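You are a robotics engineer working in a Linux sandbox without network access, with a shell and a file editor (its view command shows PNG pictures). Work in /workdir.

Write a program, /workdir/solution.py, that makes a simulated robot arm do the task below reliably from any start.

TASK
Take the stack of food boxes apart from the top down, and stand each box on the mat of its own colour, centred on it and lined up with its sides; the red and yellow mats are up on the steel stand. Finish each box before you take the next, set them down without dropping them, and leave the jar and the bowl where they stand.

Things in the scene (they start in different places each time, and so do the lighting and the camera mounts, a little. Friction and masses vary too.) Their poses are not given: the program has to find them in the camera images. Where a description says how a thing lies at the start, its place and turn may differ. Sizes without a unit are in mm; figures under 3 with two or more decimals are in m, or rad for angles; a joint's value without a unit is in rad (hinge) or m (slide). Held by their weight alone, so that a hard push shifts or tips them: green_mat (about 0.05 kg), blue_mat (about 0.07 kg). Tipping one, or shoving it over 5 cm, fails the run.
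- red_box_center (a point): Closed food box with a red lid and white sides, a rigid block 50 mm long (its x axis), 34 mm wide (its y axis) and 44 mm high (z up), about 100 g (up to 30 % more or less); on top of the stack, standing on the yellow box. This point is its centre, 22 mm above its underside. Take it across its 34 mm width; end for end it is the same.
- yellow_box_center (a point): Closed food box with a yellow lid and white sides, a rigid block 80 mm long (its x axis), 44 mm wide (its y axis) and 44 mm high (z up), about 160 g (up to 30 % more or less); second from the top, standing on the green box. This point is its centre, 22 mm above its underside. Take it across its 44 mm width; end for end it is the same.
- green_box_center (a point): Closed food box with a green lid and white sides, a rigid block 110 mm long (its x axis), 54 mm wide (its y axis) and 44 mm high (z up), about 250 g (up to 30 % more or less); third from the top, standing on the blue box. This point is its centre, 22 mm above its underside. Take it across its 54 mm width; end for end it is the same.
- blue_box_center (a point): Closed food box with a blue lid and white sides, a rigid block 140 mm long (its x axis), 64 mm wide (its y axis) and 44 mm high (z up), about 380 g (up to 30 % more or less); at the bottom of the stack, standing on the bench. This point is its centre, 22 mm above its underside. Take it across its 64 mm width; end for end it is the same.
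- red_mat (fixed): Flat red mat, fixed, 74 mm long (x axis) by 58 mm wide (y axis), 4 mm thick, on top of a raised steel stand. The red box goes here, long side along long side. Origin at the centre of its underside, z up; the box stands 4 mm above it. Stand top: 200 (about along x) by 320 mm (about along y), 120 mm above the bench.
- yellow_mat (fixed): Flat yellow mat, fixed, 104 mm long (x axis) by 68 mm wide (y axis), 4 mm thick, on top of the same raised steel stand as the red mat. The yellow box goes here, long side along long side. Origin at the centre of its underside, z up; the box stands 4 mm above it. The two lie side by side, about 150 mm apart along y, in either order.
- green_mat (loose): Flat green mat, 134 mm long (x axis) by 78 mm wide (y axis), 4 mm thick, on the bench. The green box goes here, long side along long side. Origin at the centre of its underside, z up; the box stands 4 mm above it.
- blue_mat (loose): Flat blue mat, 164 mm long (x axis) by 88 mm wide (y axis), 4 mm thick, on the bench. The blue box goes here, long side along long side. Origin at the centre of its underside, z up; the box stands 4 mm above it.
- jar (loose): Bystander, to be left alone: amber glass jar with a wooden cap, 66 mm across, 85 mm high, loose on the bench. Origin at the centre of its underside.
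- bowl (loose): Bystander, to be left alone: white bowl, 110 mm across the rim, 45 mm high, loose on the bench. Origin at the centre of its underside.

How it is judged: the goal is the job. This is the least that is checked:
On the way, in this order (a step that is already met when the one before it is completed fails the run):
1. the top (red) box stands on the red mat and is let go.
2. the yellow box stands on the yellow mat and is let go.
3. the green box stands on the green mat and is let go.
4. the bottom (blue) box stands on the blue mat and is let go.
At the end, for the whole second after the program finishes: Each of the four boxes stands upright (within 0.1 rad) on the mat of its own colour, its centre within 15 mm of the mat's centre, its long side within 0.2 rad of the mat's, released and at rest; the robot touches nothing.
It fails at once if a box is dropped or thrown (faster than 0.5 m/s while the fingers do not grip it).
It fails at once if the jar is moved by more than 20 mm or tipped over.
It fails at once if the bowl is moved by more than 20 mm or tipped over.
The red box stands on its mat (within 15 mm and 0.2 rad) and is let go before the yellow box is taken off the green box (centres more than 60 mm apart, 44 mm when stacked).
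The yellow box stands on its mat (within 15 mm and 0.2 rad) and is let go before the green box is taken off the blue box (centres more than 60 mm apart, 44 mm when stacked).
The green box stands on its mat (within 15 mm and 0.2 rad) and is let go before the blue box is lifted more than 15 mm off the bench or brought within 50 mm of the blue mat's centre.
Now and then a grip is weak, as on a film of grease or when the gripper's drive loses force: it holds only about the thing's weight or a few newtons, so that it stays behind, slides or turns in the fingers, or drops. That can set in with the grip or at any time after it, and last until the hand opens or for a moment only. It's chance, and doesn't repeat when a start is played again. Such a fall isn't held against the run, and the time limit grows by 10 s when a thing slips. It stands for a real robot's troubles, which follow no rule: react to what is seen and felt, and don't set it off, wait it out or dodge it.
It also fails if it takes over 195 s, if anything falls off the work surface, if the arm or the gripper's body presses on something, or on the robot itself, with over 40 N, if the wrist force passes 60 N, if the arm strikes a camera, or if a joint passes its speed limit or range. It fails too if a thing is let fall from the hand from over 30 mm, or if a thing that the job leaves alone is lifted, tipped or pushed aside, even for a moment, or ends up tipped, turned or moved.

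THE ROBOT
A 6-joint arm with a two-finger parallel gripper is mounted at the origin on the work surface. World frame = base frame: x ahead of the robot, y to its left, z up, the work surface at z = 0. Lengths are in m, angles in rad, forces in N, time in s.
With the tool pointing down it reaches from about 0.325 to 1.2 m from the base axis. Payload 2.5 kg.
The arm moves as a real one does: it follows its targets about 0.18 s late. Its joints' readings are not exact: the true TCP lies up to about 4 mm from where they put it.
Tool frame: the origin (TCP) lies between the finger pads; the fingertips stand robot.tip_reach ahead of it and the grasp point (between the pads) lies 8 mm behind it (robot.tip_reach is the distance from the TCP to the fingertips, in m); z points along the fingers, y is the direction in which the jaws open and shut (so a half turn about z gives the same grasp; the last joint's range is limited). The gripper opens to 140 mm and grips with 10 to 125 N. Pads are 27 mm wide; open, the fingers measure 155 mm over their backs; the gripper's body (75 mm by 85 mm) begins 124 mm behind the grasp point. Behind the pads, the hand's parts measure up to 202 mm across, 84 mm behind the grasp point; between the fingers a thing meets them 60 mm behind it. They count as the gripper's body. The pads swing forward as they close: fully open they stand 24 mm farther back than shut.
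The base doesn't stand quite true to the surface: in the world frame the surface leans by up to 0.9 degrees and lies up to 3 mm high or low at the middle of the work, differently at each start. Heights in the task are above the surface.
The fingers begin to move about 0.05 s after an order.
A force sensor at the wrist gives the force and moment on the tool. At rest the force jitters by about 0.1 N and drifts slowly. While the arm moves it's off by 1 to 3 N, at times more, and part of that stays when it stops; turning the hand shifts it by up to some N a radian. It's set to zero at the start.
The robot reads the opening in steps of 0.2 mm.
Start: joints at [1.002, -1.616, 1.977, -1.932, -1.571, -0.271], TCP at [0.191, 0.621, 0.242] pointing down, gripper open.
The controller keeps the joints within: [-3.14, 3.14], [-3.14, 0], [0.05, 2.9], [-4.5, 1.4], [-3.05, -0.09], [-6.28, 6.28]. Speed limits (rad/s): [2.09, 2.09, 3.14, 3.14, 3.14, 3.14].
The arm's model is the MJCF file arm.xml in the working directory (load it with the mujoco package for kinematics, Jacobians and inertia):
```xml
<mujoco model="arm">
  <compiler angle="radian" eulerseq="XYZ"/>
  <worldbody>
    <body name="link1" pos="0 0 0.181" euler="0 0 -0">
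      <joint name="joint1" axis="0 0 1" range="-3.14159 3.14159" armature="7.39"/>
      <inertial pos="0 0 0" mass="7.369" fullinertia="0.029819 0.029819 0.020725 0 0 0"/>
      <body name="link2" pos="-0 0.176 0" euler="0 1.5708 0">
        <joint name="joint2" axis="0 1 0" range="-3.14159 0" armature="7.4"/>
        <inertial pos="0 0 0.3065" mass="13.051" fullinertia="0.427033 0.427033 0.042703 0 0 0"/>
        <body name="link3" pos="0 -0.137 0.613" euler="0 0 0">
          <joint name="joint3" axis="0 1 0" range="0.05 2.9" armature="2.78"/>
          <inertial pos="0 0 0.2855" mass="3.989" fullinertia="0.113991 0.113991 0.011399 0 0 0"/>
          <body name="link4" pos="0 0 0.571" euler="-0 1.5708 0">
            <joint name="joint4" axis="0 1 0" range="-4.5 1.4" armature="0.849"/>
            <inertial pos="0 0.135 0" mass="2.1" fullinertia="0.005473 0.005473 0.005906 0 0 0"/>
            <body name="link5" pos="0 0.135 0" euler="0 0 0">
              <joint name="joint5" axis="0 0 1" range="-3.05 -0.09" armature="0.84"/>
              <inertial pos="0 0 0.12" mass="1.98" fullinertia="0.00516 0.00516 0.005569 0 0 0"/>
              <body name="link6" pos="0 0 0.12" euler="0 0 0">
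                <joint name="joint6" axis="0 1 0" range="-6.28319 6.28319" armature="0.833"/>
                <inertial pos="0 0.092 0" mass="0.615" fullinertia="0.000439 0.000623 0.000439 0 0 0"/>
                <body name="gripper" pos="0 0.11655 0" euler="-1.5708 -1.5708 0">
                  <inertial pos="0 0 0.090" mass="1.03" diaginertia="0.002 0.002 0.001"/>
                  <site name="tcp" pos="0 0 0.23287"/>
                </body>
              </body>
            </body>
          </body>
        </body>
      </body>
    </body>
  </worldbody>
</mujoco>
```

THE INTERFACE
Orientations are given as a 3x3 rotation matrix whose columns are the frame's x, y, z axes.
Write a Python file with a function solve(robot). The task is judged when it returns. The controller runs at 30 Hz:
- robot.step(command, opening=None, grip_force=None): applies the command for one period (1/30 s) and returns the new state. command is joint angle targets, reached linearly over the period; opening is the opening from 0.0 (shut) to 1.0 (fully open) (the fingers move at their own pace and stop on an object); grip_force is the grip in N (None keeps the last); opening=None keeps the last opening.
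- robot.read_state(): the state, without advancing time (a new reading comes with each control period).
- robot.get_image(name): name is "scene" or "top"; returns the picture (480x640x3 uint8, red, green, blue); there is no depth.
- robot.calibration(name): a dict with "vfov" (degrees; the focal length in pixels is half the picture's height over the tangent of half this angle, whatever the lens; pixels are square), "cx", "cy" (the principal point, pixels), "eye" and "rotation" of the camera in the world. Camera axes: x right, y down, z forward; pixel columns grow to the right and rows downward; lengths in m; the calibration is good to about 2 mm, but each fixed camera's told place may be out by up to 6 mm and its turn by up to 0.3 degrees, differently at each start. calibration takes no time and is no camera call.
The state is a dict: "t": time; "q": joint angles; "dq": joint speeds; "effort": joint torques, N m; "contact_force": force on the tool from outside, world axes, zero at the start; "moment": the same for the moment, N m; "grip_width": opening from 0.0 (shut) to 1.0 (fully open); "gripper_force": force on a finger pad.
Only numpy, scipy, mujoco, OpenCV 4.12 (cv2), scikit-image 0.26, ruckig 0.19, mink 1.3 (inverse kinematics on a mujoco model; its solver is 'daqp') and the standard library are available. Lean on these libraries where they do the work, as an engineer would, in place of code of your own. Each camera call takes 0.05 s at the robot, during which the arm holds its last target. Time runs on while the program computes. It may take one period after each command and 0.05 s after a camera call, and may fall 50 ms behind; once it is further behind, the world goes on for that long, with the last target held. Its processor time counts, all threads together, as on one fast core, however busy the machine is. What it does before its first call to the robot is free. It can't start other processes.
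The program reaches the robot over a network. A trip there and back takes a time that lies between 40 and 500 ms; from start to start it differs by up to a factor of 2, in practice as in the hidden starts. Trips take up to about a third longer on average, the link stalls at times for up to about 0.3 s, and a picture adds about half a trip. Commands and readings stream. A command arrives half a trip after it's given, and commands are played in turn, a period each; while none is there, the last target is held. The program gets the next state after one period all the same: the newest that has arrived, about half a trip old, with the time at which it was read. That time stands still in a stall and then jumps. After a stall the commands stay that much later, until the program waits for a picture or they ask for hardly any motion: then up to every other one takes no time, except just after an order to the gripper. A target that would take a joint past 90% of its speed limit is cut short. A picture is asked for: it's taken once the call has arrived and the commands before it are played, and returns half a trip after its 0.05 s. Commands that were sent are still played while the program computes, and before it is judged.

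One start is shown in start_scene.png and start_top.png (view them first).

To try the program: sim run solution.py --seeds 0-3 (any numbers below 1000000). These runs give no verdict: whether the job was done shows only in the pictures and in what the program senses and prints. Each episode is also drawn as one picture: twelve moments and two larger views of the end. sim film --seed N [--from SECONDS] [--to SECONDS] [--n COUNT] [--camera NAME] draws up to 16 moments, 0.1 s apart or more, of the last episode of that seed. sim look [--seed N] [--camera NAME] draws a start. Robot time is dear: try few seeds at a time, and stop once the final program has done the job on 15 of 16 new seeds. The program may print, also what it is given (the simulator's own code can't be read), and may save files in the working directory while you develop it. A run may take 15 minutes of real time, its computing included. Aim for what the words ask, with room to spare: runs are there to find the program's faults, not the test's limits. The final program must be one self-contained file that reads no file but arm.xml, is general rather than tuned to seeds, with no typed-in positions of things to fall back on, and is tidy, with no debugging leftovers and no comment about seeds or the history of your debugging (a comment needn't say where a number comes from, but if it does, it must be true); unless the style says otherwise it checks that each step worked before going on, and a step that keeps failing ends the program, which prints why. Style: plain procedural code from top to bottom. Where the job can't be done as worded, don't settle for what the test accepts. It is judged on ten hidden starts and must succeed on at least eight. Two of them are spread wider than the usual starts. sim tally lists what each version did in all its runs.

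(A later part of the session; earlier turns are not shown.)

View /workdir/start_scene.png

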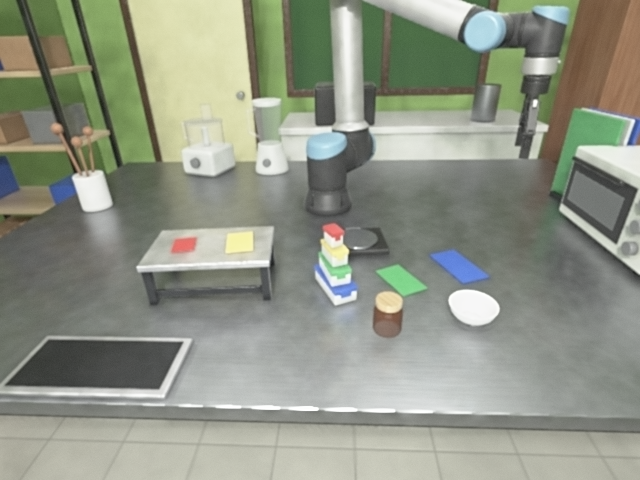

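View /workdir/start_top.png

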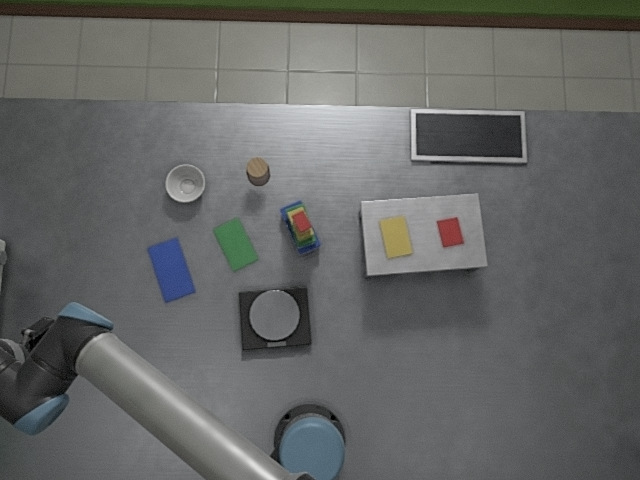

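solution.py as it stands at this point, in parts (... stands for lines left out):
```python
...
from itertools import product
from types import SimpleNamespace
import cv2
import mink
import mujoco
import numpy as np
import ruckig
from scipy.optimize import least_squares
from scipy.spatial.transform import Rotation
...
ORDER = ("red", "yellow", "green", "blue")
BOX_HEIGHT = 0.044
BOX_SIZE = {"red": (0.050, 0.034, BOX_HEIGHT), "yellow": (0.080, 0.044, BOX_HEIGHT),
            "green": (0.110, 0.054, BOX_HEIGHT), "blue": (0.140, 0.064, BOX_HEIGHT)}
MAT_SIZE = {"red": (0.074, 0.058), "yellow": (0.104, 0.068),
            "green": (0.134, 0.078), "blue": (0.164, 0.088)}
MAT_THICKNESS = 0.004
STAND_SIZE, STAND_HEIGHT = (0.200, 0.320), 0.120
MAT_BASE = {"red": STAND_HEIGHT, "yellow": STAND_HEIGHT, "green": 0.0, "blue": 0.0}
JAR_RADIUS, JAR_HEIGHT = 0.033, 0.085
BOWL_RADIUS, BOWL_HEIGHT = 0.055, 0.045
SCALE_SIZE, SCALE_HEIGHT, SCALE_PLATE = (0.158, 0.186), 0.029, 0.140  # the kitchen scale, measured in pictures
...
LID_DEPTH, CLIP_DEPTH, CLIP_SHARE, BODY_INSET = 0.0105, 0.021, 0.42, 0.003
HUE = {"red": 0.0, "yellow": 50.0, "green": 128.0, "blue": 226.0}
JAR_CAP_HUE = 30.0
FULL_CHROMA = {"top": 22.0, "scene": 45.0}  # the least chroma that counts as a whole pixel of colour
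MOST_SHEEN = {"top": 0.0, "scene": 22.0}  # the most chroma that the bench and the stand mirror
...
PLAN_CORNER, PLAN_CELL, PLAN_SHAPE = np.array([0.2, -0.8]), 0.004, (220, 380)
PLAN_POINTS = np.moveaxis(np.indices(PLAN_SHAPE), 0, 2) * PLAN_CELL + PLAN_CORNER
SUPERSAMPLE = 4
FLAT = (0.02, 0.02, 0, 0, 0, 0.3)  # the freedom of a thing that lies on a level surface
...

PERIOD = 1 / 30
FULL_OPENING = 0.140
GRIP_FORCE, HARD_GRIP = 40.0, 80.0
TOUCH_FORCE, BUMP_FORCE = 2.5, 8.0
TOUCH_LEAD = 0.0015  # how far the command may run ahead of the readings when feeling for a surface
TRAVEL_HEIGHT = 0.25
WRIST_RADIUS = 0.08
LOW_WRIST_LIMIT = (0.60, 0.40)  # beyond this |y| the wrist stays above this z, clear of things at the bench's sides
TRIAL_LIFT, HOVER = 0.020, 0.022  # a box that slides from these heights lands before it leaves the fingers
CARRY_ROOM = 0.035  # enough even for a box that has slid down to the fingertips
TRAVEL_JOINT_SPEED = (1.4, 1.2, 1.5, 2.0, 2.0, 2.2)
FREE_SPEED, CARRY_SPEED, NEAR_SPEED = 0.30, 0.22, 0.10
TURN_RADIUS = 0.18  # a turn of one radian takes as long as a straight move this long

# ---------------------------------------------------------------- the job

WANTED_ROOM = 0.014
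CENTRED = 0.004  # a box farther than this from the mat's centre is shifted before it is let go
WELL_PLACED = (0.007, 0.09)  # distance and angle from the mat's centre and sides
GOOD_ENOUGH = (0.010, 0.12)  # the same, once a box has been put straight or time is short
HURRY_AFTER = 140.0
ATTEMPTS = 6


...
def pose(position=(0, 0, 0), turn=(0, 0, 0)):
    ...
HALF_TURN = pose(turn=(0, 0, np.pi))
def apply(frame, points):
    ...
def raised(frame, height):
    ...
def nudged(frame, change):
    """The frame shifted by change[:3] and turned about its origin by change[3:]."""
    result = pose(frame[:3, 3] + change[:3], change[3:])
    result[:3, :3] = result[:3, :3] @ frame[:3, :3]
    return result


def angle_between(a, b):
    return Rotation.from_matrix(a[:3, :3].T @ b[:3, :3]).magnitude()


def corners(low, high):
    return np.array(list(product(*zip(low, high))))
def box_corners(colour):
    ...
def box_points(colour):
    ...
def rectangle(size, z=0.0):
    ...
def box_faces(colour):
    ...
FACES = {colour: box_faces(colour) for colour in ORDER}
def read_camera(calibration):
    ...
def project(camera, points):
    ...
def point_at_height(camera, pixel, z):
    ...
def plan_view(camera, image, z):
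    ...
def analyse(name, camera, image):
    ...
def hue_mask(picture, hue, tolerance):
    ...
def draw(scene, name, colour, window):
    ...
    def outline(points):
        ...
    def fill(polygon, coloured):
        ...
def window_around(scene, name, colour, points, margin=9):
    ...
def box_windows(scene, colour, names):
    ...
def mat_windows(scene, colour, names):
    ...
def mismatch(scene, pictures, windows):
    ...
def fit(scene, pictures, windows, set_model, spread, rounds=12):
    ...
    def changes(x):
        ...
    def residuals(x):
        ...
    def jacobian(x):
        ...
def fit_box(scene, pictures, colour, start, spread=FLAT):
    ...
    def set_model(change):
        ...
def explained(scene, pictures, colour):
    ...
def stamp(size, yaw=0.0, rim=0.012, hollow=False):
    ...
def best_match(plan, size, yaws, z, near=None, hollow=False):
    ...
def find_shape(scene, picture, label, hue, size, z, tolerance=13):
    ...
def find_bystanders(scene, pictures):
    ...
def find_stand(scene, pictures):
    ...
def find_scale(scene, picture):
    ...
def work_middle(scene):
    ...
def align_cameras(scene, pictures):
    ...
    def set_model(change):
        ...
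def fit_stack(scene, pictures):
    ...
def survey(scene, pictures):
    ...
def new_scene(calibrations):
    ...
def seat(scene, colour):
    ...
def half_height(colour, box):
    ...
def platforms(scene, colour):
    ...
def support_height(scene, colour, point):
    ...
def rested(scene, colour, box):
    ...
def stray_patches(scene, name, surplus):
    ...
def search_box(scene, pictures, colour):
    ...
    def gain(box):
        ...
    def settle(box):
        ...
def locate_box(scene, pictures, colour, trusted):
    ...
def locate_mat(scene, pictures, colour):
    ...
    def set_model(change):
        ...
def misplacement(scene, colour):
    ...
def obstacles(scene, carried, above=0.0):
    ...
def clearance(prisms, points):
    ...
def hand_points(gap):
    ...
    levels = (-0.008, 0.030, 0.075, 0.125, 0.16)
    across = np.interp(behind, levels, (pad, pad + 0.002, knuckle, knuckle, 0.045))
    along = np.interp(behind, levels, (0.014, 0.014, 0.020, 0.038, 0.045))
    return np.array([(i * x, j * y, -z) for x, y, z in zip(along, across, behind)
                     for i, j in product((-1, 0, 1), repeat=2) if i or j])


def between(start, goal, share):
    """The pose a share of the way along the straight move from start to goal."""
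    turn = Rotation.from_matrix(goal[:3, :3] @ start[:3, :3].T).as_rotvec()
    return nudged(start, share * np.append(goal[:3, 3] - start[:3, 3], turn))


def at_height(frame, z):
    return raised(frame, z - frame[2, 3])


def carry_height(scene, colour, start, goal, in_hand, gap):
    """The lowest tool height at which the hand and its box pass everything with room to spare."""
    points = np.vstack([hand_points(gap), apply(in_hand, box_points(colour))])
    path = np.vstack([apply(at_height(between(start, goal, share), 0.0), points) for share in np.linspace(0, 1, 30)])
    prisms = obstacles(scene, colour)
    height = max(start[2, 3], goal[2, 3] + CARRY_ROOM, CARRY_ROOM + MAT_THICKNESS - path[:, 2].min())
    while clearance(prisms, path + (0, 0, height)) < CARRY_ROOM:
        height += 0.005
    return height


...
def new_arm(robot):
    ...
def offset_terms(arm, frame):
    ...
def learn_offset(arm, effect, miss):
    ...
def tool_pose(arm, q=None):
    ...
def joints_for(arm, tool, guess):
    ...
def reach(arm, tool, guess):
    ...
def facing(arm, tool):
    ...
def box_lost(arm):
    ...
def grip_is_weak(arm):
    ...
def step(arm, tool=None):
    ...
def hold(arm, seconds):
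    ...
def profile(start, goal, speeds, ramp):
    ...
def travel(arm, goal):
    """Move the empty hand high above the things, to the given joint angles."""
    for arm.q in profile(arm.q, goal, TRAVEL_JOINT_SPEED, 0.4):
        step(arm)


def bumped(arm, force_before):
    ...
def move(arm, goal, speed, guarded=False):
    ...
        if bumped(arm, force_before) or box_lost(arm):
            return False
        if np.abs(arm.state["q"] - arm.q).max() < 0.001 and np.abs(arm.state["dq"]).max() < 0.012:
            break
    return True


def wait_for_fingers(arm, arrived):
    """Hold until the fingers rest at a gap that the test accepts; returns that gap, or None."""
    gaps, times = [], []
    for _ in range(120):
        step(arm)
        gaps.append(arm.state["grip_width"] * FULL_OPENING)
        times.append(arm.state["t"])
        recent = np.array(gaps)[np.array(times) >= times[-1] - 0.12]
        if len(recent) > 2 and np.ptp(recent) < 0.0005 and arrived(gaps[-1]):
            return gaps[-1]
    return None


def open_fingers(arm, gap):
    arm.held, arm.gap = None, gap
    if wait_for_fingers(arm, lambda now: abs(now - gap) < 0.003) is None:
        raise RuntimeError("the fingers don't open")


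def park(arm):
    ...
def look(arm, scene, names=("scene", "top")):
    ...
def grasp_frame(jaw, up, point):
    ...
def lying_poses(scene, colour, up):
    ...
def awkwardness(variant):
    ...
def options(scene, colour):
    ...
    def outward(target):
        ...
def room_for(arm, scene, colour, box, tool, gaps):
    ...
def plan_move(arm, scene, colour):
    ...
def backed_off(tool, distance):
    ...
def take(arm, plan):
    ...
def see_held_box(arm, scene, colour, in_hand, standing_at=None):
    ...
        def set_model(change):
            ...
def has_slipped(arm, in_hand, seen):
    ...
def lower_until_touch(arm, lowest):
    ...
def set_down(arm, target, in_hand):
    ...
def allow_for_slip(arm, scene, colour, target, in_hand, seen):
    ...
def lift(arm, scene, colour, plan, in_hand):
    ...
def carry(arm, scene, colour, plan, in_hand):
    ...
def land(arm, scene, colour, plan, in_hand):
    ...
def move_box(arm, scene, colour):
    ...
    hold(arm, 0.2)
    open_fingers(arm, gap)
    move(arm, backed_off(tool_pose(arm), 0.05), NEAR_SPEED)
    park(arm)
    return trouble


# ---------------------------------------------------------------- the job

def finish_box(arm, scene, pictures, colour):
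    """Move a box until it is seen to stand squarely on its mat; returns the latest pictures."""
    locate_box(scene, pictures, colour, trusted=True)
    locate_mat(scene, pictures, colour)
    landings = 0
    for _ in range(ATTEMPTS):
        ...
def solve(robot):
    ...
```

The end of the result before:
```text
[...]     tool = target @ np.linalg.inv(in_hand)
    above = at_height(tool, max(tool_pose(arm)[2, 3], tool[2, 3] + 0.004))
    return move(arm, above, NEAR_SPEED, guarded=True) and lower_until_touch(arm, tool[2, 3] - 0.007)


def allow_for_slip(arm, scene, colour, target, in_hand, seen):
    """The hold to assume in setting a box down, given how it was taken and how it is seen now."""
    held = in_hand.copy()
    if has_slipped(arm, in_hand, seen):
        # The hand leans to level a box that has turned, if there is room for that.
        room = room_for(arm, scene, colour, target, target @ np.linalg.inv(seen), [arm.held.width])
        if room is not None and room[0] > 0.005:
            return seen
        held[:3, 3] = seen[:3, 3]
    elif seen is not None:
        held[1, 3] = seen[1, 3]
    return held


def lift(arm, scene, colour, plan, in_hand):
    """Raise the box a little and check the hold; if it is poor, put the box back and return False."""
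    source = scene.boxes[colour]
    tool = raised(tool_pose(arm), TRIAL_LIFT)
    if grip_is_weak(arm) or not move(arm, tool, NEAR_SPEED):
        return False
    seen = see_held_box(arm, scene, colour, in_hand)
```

```bash
cd /workdir; python3 - <<'E'
s=open('main.py').read()
def rep(a,b):
    global s
    assert s.count(a)==1,(s.count(a),a); s=s.replace(a,b)
i=s.index("def between("); j=s.index("def carry_height"); blk=s[i:j]; s=s[:i]+s[j:]
rep("def angle_between(",blk+"def angle_between(")
i=s.index("def wait_for_fingers"); j=s.index("def open_fingers")
s=s[:i]+'''def wait_for_fingers(arm, arrived):
    """Hold until the fingers rest at a gap for which arrived(gap) is true; returns that gap, or None."""
    resting_gap, since = np.inf, 0.0
    for _ in range(120):
        step(arm)
        gap = arm.state["grip_width"] * FULL_OPENING
        if abs(gap - resting_gap) > 0.0005:
            resting_gap, since = gap, arm.state["t"]
        elif arm.state["t"] - since > 0.12 and arrived(gap):
            return gap
    return None


'''+s[j:]
rep('''    for arm.q in profile(arm.q, goal, TRAVEL_JOINT_SPEED, 0.4):
''','''    for q in profile(arm.q, goal, TRAVEL_JOINT_SPEED, 0.4):
        arm.q = q
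''')
rep("# ---------------------------------------------------------------- the job\n\nWANTED","# ---------------------------------------------------------------- what counts as done\n\nWANTED")
rep("WANTED_ROOM = 0.014\n",""); rep("WRIST_RADIUS = 0.08\n","WANTED_ROOM = 0.014  # between the hand and anything else, at a pick or a place\nWRIST_RADIUS = 0.08\n")
open('main.py','w').write(s)
E
grep -v '# DEV$' main.py > solution.py; sed -n '1000,1130p' solution.py; sim run solution.py --seeds 200-207
```

```text
        return False
    seen = see_held_box(arm, scene, colour, in_hand)
    if box_lost(arm):
        return False
    if has_slipped(arm, in_hand, seen) or grip_is_weak(arm):
        set_down(arm, source, allow_for_slip(arm, scene, colour, source, in_hand, seen))
        return False
    if seen is not None and plan.upright and not arm.held.disturbed:
        # The jaws have centred the box, which shows how far off they were across it.
        camera, expected, across = scene.cameras["scene"], (tool @ in_hand)[:3, 3], tool[:3, 1:2].T
        found = point_at_height(camera, project(camera, (tool @ seen)[:3, 3]), expected[2])
        learn_offset(arm, -across @ offset_terms(arm, tool), across @ (found - expected))
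    return True


def carry(arm, scene, colour, plan, in_hand):
    """Carry the box, as low as is safe, to just above its target; returns whether it is still held."""
    start, place = tool_pose(arm), plan.target @ np.linalg.inv(in_hand)
    height = carry_height(scene, colour, start, place, in_hand, plan.width)
    route = (at_height(start, height), at_height(place, height), at_height(place, min(height, place[2, 3] + 0.045)))
    arm.held.under_way = True
    if not all(move(arm, goal, CARRY_SPEED) for goal in route):
        return False
    # After a slip the box may hang low, or drop so that the fingers shut above its lid.
    if not arm.held.disturbed:
        move(arm, raised(place, HOVER), NEAR_SPEED, guarded=True)
    elif move(arm, route[-1], NEAR_SPEED, guarded=True):
        lower_until_touch(arm, place[2, 3] + HOVER)
    return not box_lost(arm)


def land(arm, scene, colour, plan, in_hand):
    """Set the box down and centre it before letting go; returns whether it was held to the end."""
    seen = see_held_box(arm, scene, colour, in_hand)
    if box_lost(arm):
        return False
    may_learn = plan.upright and not arm.held.disturbed and not has_slipped(arm, in_hand, seen)
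    held = allow_for_slip(arm, scene, colour, plan.target, in_hand, seen)
    for corrections_left in (2, 1, 0):
        if not set_down(arm, plan.target, held) or grip_is_weak(arm):
            return False
        if plan.target[2, 2] < 0.5:
            return True
        tool = tool_pose(arm)
        seen = see_held_box(arm, scene, colour, held, standing_at=plan.target[2, 3])
        if seen is None or grip_is_weak(arm):
            return False
        box = tool @ seen
        if may_learn:
            # An error along the box at the pick is still in the hand, and adds to the one here.
            effect = np.outer(tool[:3, 0], plan.pick[:3, 0]) @ offset_terms(arm, plan.pick) - offset_terms(arm, tool)
            learn_offset(arm, effect[:2], (box - tool @ in_hand)[:2, 3])
        if np.linalg.norm((box - plan.target)[:2, 3]) < CENTRED or not corrections_left:
            return True
        tool = tool_pose(arm)
        held, may_learn = np.linalg.inv(tool) @ box, False
        move(arm, raised(tool, 0.004), NEAR_SPEED)


def move_box(arm, scene, colour):
    """Make one attempt to move a box to its mat, then park; returns what went wrong, if anything."""
    plan = plan_move(arm, scene, colour)
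    in_hand = np.linalg.inv(plan.pick) @ scene.boxes[colour]
    if not take(arm, plan):
        trouble, gap = "the fingers didn't get hold of it", plan.gap
    elif not lift(arm, scene, colour, plan, in_hand):
        trouble, gap = "the hold was poor at the lift", plan.gap
    elif not carry(arm, scene, colour, plan, in_hand):
        trouble, gap = "it fell on the way", plan.release_gap
    elif not land(arm, scene, colour, plan, in_hand):
        trouble, gap = "the hold was poor at the mat", plan.release_gap
    else:
        trouble, gap = None, plan.release_gap
    hold(arm, 0.2)
    open_fingers(arm, gap)
    move(arm, backed_off(tool_pose(arm), 0.05), NEAR_SPEED)
    park(arm)
    return trouble


# ---------------------------------------------------------------- the job

def finish_box(arm, scene, pictures, colour):
    """Move a box until it is seen to stand squarely on its mat; returns the latest pictures."""
    locate_box(scene, pictures, colour, trusted=True)
    locate_mat(scene, pictures, colour)
    landings = 0
    for _ in range(ATTEMPTS):
        trouble = move_box(arm, scene, colour)
        if trouble:
            print(f"{colour} box: {trouble}")
        pictures = look(arm, scene)
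        locate_box(scene, pictures, colour, trusted=not trouble)
        locate_mat(scene, pictures, colour)
        error = misplacement(scene, colour)
        print(f"{colour} box: {error[0] * 1000:.1f} mm and {error[1]:.2f} rad off its mat at {arm.state['t']:.0f} s")
        landings += np.all(error < GOOD_ENOUGH)
        if np.all(error < (GOOD_ENOUGH if landings > 1 or arm.state["t"] > HURRY_AFTER else WELL_PLACED)):
            return pictures
    raise RuntimeError(f"the {colour} box isn't on its mat after {ATTEMPTS} attempts")


def solve(robot):
    arm = new_arm(robot)
    scene = new_scene({name: robot.calibration(name) for name in ("scene", "top")})
    try:
        travel(arm, arm.parked)
        hold(arm, 0.2)
        pictures = look(arm, scene)
        survey(scene, pictures)
        arm.bench, arm.middle = scene.bench, work_middle(scene)[:2]
        for colour in ORDER:
            pictures = finish_box(arm, scene, pictures, colour)
        for colour in ORDER:
            locate_box(scene, pictures, colour, trusted=True)
            if np.any(misplacement(scene, colour) > GOOD_ENOUGH):
                print(f"{colour} box: it has been knocked out of place")
                pictures = finish_box(arm, scene, pictures, colour)
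        print("All four boxes stand on their mats.")
    except RuntimeError as reason:
        print(f"Stopped: {reason}")
seed 200: ran (101.52 s, 3.47 s of it while the program computed)
  peaks (forces smoothed over 0.04 s; joint_speed as a share of its limit): {'wrist_N': 15.88, 'joint_speed': 0.67}
  printed:
    red box: 0.4 mm and 0.02 rad off its mat at 28 s
    yellow box: 0.6 mm and 0.01 rad off its mat at 54 s
    green box: 1.1 mm and 0.01 rad off its mat at 78 s
    blue box: 0.6 mm and 0.01 rad off its mat at 100 s
    All four boxes stand on their mats.
seed 201: ran (95.8 s, 2.92 s of it while the program computed)
  peaks (forces smoothed over 0.04 s; joint_speed as a share of its limit): {'wrist_N': 19.02, 'joint_speed': 0.67}
  printed:
    red box: 1.2 mm and 0.00 rad off its mat at 28 s
    yellow box: 2.3 mm and 0.02 rad off its mat at 52 s
    green box: 2.8 mm and 0.00 rad off its mat at 74 s
    blue box: 3.5 mm and 0.00 rad off its mat at 94 s
    All four boxes stand on their mats.
seed 202: ran (92.67 s, 3.1 s of it while the program computed)
  peaks (forces smoothed over 0.04 s; joint_speed as a share of its limit): {'wrist_N': 24.33, 'joint_speed': 0.67}
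  printed:
    red box: 3.9 mm and 0.01 rad off its mat at 26 s
    yellow box: 4.5 mm and 0.05 rad off its mat at 47 s
    green box: 1.5 mm and 0.00 rad off its mat at 70 s
    blue box: 3.1 mm and 0.02 rad off its mat at 90 s
    All four boxes stand on their mats.
seed 203: ran (94.3 s, 3.28 s of it while the program computed)
  peaks (forces smoothed over 0.04 s; joint_speed as a share of its limit): {'wrist_N': 24.62, 'joint_speed': 0.67}
  printed:
    red box: 3.9 mm and 0.05 rad off its mat at 25 s
    yellow box: 1.8 mm and 0.04 rad off its mat at 49 s
    green box: 3.9 mm and 0.01 rad off its mat at 71 s
    blue box: 4.6 mm and 0.01 rad off its mat at 92 s
    All four boxes stand on their mats.
seed 204: ran (96.75 s, 3.19 s of it while the program computed)
  peaks (forces smoothed over 0.04 s; joint_speed as a share of its limit): {'wrist_N': 23.86, 'joint_speed': 0.67}
  printed:
    red box: 2.3 mm and 0.00 rad off its mat at 25 s
    yellow box: 1.2 mm and 0.00 rad off its mat at 48 s
    green box: 1.5 mm and 0.00 rad off its mat at 70 s
    blue box: 1.2 mm and 0.00 rad off its mat at 95 s
    All four boxes stand on their mats.
seed 205: ran (111.08 s, 4.12 s of it while the program computed)
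  peaks (forces smoothed over 0.04 s; joint_speed as a share of its limit): {'wrist_N': 21.91, 'joint_speed': 0.67}
  printed:
    red box: 1.3 mm and 0.01 rad off its mat at 30 s
    yellow box: 1.5 mm and 0.01 rad off its mat at 54 s
    green box: 1.1 mm and 0.03 rad off its mat at 76 s
    blue box: the hold was poor at the lift
    blue box: 201.0 mm and 0.02 rad off its mat at 88 s
    blue box: 4.1 mm and 0.01 rad off its mat at 109 s
    All four boxes stand on their mats.
seed 206: ran (93.82 s, 3.22 s of it while the program computed)
  peaks (forces smoothed over 0.04 s; joint_speed as a share of its limit): {'wrist_N': 16.77, 'joint_speed': 0.67}
  printed:
    red box: 0.9 mm and 0.02 rad off its mat at 28 s
    yellow box: 2.6 mm and 0.00 rad off its mat at 50 s
    green box: 1.3 mm and 0.01 rad off its mat at 70 s
    blue box: 3.3 mm and 0.00 rad off its mat at 92 s
    All four boxes stand on their mats.
seed 207: ran (98.78 s, 3.31 s of it while the program computed)
  peaks (forces smoothed over 0.04 s; joint_speed as a share of its limit): {'wrist_N': 18.56, 'joint_speed': 0.67}
  printed:
    red box: 2.8 mm and 0.02 rad off its mat at 29 s
    yellow box: 1.6 mm and 0.03 rad off its mat at 51 s
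    green box: 2.5 mm and 0.01 rad off its mat at 74 s
    blue box: 3.4 mm and 0.03 rad off its mat at 97 s
    All four boxes stand on their mats.
seed 200 drawn, picture: /workdir/pics/film_25_200.png
seed 201 drawn, picture: /workdir/pics/film_25_201.png
seed 202 drawn, picture: /workdir/pics/film_25_202.png
seed 203 drawn, picture: /workdir/pics/film_25_203.png
seed 204 drawn, picture: /workdir/pics/film_25_204.png
seed 205 drawn, picture: /workdir/pics/film_25_205.png
seed 206 drawn, picture: /workdir/pics/film_25_206.png
seed 207 drawn, picture: /workdir/pics/film_25_207.png
8 run
```

```bash
cd /workdir; sim run solution.py --seeds 208-215 | grep -v drawn; python3 - <<'E'
import cv2,glob,numpy as np
F=sorted(glob.glob('pics/film_*_2[01][0-9].png'),key=lambda f:f[-7:]); print(len(F))
T=[]
for f in F:
    im=cv2.imread(f)[675:]; t=im[150:350,660:1130].copy(); cv2.putText(t,f[-7:-4],(5,18),0,.6,(0,255,255),2); T.append(t)
cv2.imwrite('z.png',np.vstack([np.hstack(T[i:i+4]) for i in range(0,16,4)]))
E
```

View /workdir/z.png

```text
seed 208: ran (125.29 s, 4.79 s of it while the program computed)
  peaks (forces smoothed over 0.04 s; joint_speed as a share of its limit): {'wrist_N': 22.32, 'joint_speed': 0.67}
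  printed:
    red box: the hold was poor at the lift
    red box: 699.4 mm and 0.49 rad off its mat at 18 s
    red box: 1.0 mm and 0.00 rad off its mat at 47 s
    yellow box: the hold was poor at the lift
    yellow box: 536.8 mm and 0.52 rad off its mat at 58 s
    yellow box: 1.4 mm and 0.00 rad off its mat at 83 s
    green box: 2.1 mm and 0.01 rad off its mat at 105 s
    blue box: 3.6 mm and 0.03 rad off its mat at 123 s
    All four boxes stand on their mats.
seed 209: ran (99.05 s, 3.44 s of it while the program computed)
  peaks (forces smoothed over 0.04 s; joint_speed as a share of its limit): {'wrist_N': 25.69, 'joint_speed': 0.67}
  printed:
    red box: 2.8 mm and 0.03 rad off its mat at 25 s
    yellow box: 2.9 mm and 0.02 rad off its mat at 46 s
    green box: 1.9 mm and 0.02 rad off its mat at 73 s
    blue box: 1.1 mm and 0.01 rad off its mat at 97 s
    All four boxes stand on their mats.
seed 210: ran (119.17 s, 3.17 s of it while the program computed)
  peaks (forces smoothed over 0.04 s; joint_speed as a share of its limit): {'wrist_N': 25.03, 'joint_speed': 0.7}
  printed:
    red box: 1.4 mm and 0.00 rad off its mat at 29 s
    yellow box: 3.0 mm and 0.02 rad off its mat at 50 s
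    green box: 4.9 mm and 0.01 rad off its mat at 73 s
    blue box: 7.0 mm and 0.00 rad off its mat at 97 s
    blue box: 0.9 mm and 0.00 rad off its mat at 117 s
    All four boxes stand on their mats.
seed 211: ran (94.97 s, 3.08 s of it while the program computed)
  peaks (forces smoothed over 0.04 s; joint_speed as a share of its limit): {'wrist_N': 22.43, 'joint_speed': 0.67}
  printed:
    red box: 1.0 mm and 0.02 rad off its mat at 25 s
    yellow box: 1.2 mm and 0.00 rad off its mat at 51 s
    green box: 1.1 mm and 0.01 rad off its mat at 72 s
    blue box: 0.5 mm and 0.00 rad off its mat at 93 s
    All four boxes stand on their mats.
seed 212: ran (90.39 s, 3.62 s of it while the program computed)
  peaks (forces smoothed over 0.04 s; joint_speed as a share of its limit): {'wrist_N': 21.31, 'joint_speed': 0.67}
  printed:
    red box: 3.2 mm and 0.02 rad off its mat at 24 s
    yellow box: 2.4 mm and 0.03 rad off its mat at 45 s
    green box: 0.8 mm and 0.01 rad off its mat at 66 s
    blue box: 2.7 mm and 0.00 rad off its mat at 88 s
    All four boxes stand on their mats.
seed 213: ran (94.42 s, 2.89 s of it while the program computed)
  peaks (forces smoothed over 0.04 s; joint_speed as a share of its limit): {'wrist_N': 22.39, 'joint_speed': 0.7}
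  printed:
    red box: 1.8 mm and 0.02 rad off its mat at 27 s
    yellow box: 1.7 mm and 0.00 rad off its mat at 53 s
    green box: 3.1 mm and 0.02 rad off its mat at 73 s
    blue box: 4.1 mm and 0.00 rad off its mat at 92 s
    All four boxes stand on their mats.
seed 214: ran (99.97 s, 3.12 s of it while the program computed)
  peaks (forces smoothed over 0.04 s; joint_speed as a share of its limit): {'wrist_N': 24.43, 'joint_speed': 0.67}
  printed:
    red box: 2.0 mm and 0.04 rad off its mat at 25 s
    yellow box: 1.2 mm and 0.01 rad off its mat at 50 s
    green box: 1.1 mm and 0.01 rad off its mat at 73 s
    blue box: 1.6 mm and 0.01 rad off its mat at 98 s
    All four boxes stand on their mats.
seed 215: ran (104.77 s, 4.21 s of it while the program computed)
  peaks (forces smoothed over 0.04 s; joint_speed as a share of its limit): {'wrist_N': 17.74, 'joint_speed': 0.67}
  printed:
    red box: the hold was poor at the lift
    red box: 618.3 mm and 0.35 rad off its mat at 15 s
    red box: 3.5 mm and 0.04 rad off its mat at 37 s
    yellow box: 1.4 mm and 0.00 rad off its mat at 59 s
    green box: 1.9 mm and 0.00 rad off its mat at 83 s
    blue box: 2.8 mm and 0.01 rad off its mat at 103 s
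    All four boxes stand on their mats.
8 run
16
```

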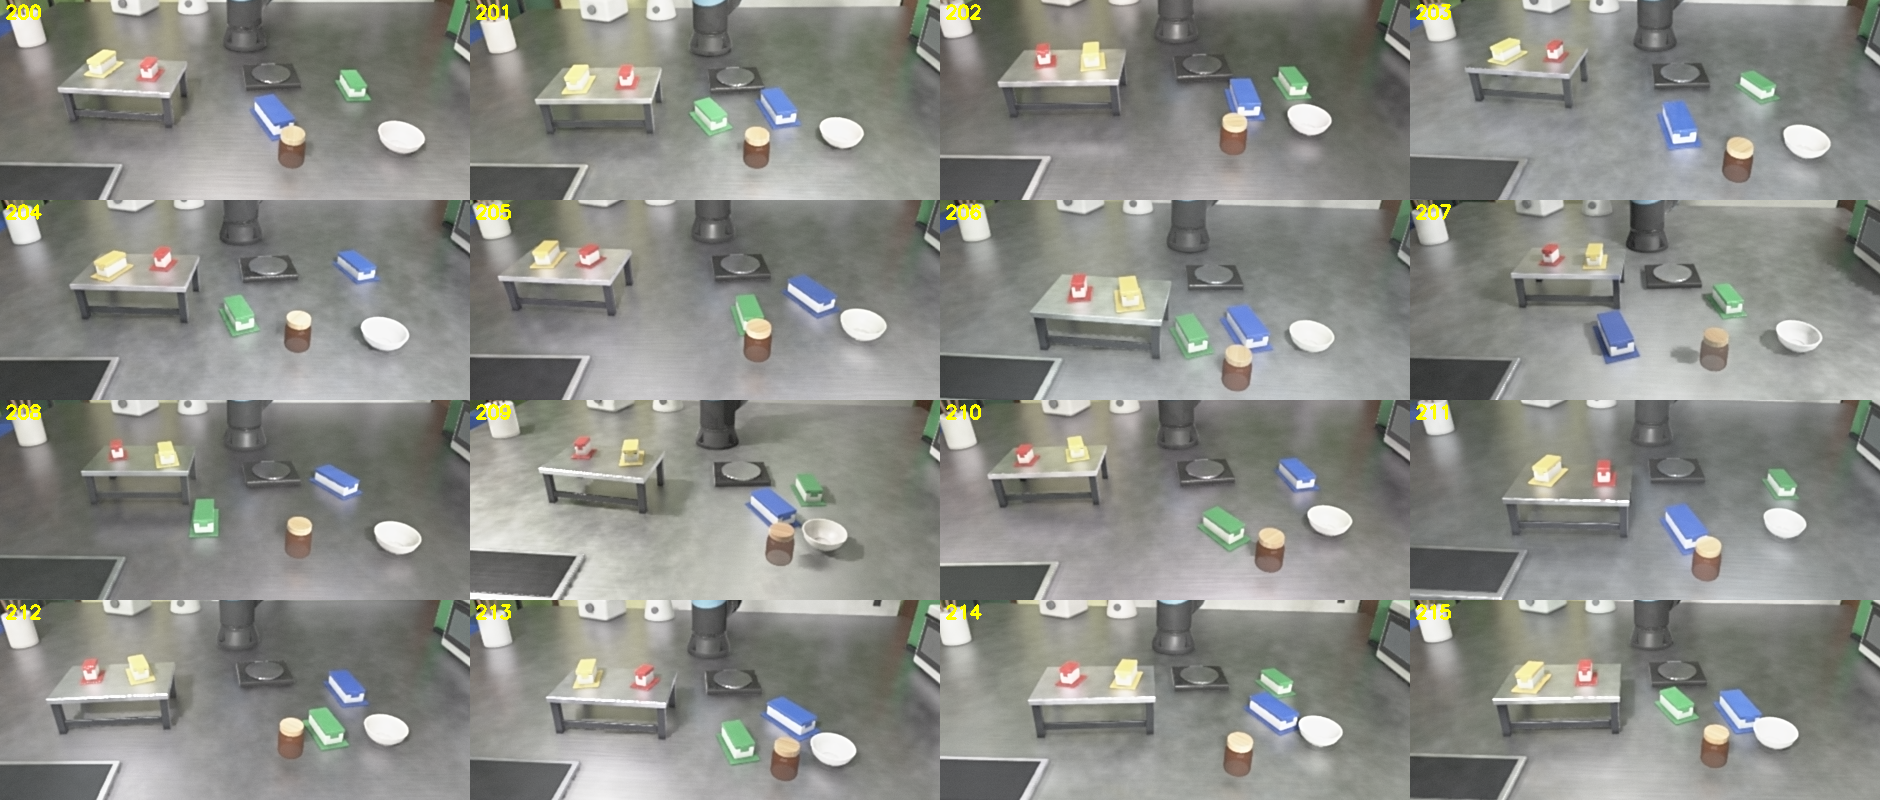

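```bash
cd /workdir; cat > by.py <<'E'
import subprocess,glob,pickle
from solution import *
d=pickle.load(open(sorted(glob.glob('data/p_*'))[3],'rb'))
for s in range(200,216):
    f=subprocess.run(f'sim look --seed {s} --camera top',shell=True,capture_output=True,text=True).stdout.split()[-1]
    a=cv2.imread(f); b=cv2.resize(cv2.imread(glob.glob(f'pics/film_*_{s}.png')[0])[675:,:600],(640,480),interpolation=cv2.INTER_CUBIC)
    sc=new_scene({'top':d['ctop']}); cam=sc.cameras['top']; p=analyse('top',cam,a[:,:,::-1])
    jar=find_shape(sc,p,'jar',30,(.066,),.085,10); bowl=best_match(plan_view(cam,p.grey,.045),(.105,),[0],.045,((.75,.33),.2),True)[1]; r=[]
    for o,k in((jar,13),(bowl,20)):
        u,v=project(cam,o[:3,3]).astype(int); A,B=[np.float32(x[v-k:v+k,u-k:u+k].mean(2)) for x in(a,b)]
        cc,W=cv2.findTransformECC(A,B,np.eye(2,3,dtype='f'),cv2.MOTION_TRANSLATION); r.append((round(float(np.hypot(*W[:,2])*2.7),1),round(cc,2)))
    print(s,'jar, bowl shift mm (match):',r)
E
python3 by.py; sim tally | tail -12; grep -n -i -E "seed|DEV|debug" solution.py
```

```text
200 jar, bowl shift mm (match): [(29.7, 0.79), (34.7, 0.99)]
201 jar, bowl shift mm (match): [(28.2, 1.0), (32.5, 0.99)]
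202 jar, bowl shift mm (match): [(26.9, 0.96), (32.8, 0.95)]
203 jar, bowl shift mm (match): [(29.9, 0.7), (34.9, 0.87)]
204 jar, bowl shift mm (match): [(27.9, 0.99), (33.2, 0.95)]
version 1, probe.py: 4 runs, on seeds 0-3; peak wrist force 0 N, highest fall 0 mm, largest shift of a thing to be left alone 0 mm
version 2, dev.py: 2 runs, on seeds 0-1; peak wrist force 48 N, highest fall 0 mm, largest shift of a thing to be left alone 0 mm
version 3, dev.py: 4 runs, on seeds 1,4,9,36; peak wrist force 28 N, highest fall 0 mm, largest shift of a thing to be left alone 0 mm
version 4, t0.py: 1 runs, on seeds 2; peak wrist force 17 N, highest fall 0 mm, largest shift of a thing to be left alone 0 mm
version 5, t1.py: 1 runs, on seeds 8; peak wrist force 39 N, highest fall 0 mm, largest shift of a thing to be left alone 0 mm
version 6, dev.py: 4 runs, on seeds 100-103; peak wrist force 22 N, highest fall 0 mm, largest shift of a thing to be left alone 0 mm
version 7, t0.py: 1 runs, on seeds 2; peak wrist force 20 N, highest fall 1 mm, largest shift of a thing to be left alone 0 mm
version 8, solution.py as it stands: 16 runs, on seeds 200-215; peak wrist force 26 N, highest fall 4 mm, largest shift of a thing to be left alone 0 mm
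Traceback (most recent call last):
  File "/workdir/by.py", line 11, in <module>
    cc,W=cv2.findTransformECC(A,B,np.eye(2,3,dtype='f'),cv2.MOTION_TRANSLATION); r.append((round(float(np.hypot(*W[:,2])*2.7),1),round(cc,2)))
         ~~~~~~~~~~~~~~~~~~~~^^^^^^^^^^^^^^^^^^^^^^^^^^^^^^^^^^^^^^^^^^^^^^^^^^
cv2.error: OpenCV(4.12.0) /io/opencv/modules/video/src/ecc.cpp:589: error: (-7:Iterations do not converge) The algorithm stopped before its convergence. The correlation is going to be minimized. Images may be uncorrelated or non-overlapped in function 'findTransformECC'
```

```bash
cd /workdir; python3 -c "
import cv2;print(cv2.imread('pics/film_25_200.png').shape)"; sed -i 's/\[675:,:600\]/[-450:,:600]/' by.py; python3 by.py; mkdir -p dev_files; mv main.py part?.py dev.py t0.py t1.py rec.py topple.py probe.py an.py ih.py tv.py hs.py tune.py room.py syn.py sc.py gf.py fin.py marg.py by.py z*.png m?.png data dev_files/; ls
```

```text
(1125, 1200, 3)
200 jar, bowl shift mm (match): [(29.7, 0.79), (34.7, 0.99)]
201 jar, bowl shift mm (match): [(28.2, 1.0), (32.5, 0.99)]
202 jar, bowl shift mm (match): [(26.9, 0.96), (32.8, 0.95)]
203 jar, bowl shift mm (match): [(29.9, 0.7), (34.9, 0.87)]
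204 jar, bowl shift mm (match): [(27.9, 0.99), (33.2, 0.95)]
arm.xml
dev_files
pics
solution.py
start_scene.png
start_top.png
Traceback (most recent call last):
  File "/workdir/by.py", line 11, in <module>
    cc,W=cv2.findTransformECC(A,B,np.eye(2,3,dtype='f'),cv2.MOTION_TRANSLATION); r.append((round(float(np.hypot(*W[:,2])*2.7),1),round(cc,2)))
         ~~~~~~~~~~~~~~~~~~~~^^^^^^^^^^^^^^^^^^^^^^^^^^^^^^^^^^^^^^^^^^^^^^^^^^
cv2.error: OpenCV(4.12.0) /io/opencv/modules/video/src/ecc.cpp:589: error: (-7:Iterations do not converge) The algorithm stopped before its convergence. The correlation is going to be minimized. Images may be uncorrelated or non-overlapped in function 'findTransformECC'
```

```bash
cd /workdir; python3 - <<'E'
s=open('dev_files/by.py').read().replace("'data/","'dev_files/data/")
s=s.replace("    sc=new_scene","""    ga,gb=[cv2.GaussianBlur(np.float32(x.mean(2)),(0,0),1.5) for x in(a,b)]; ga,gb=[g-cv2.GaussianBlur(g,(0,0),8) for g in(ga,gb)]
    m=np.zeros((480,640),'uint8'); m[20:460,380:620]=1; m[20:110,20:620]=1; m[290:360,235:330]=1
    _,W=cv2.findTransformECC(ga,gb,np.float32([[1,0,8],[0,1,4]]),cv2.MOTION_AFFINE,(3,100,1e-6),m,1); b=cv2.warpAffine(b,W,(640,480),flags=cv2.WARP_INVERSE_MAP|cv2.INTER_CUBIC)
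    sc=new_scene""")
open('dev_files/by.py','w').write(s)
E
PYTHONPATH=. python3 dev_files/by.py; rm -rf __pycache__
```

```text
Traceback (most recent call last):
  File "/workdir/dev_files/by.py", line 2, in <module>
    from solution import *
  File "/workdir/solution.py", line 9, in <module>
    import cv2
ModuleNotFoundError: No module named 'cv2'
```

```bash
cd /workdir; python3 - < dev_files/by.py; rm -rf __pycache__
```

```text
200 jar, bowl shift mm (match): [(0.4, 0.99), (0.2, 0.99)]
201 jar, bowl shift mm (match): [(0.4, 0.99), (0.3, 0.99)]
202 jar, bowl shift mm (match): [(0.5, 0.98), (0.7, 0.98)]
203 jar, bowl shift mm (match): [(0.3, 0.99), (0.5, 0.98)]
204 jar, bowl shift mm (match): [(0.9, 0.97), (0.3, 0.99)]
205 jar, bowl shift mm (match): [(0.1, 0.99), (0.3, 0.99)]
206 jar, bowl shift mm (match): [(0.3, 0.99), (0.2, 0.99)]
207 jar, bowl shift mm (match): [(0.3, 0.99), (0.6, 0.98)]
208 jar, bowl shift mm (match): [(0.9, 0.98), (0.9, 0.95)]
209 jar, bowl shift mm (match): [(1.7, 0.84), (0.3, 0.99)]
210 jar, bowl shift mm (match): [(0.3, 0.99), (0.3, 0.98)]
211 jar, bowl shift mm (match): [(0.4, 0.98), (0.2, 0.99)]
212 jar, bowl shift mm (match): [(0.4, 0.99), (0.1, 0.99)]
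213 jar, bowl shift mm (match): [(2.8, 0.93), (0.3, 0.99)]
214 jar, bowl shift mm (match): [(0.3, 0.99), (0.1, 0.99)]
215 jar, bowl shift mm (match): [(0.2, 0.99), (0.3, 0.99)]
```

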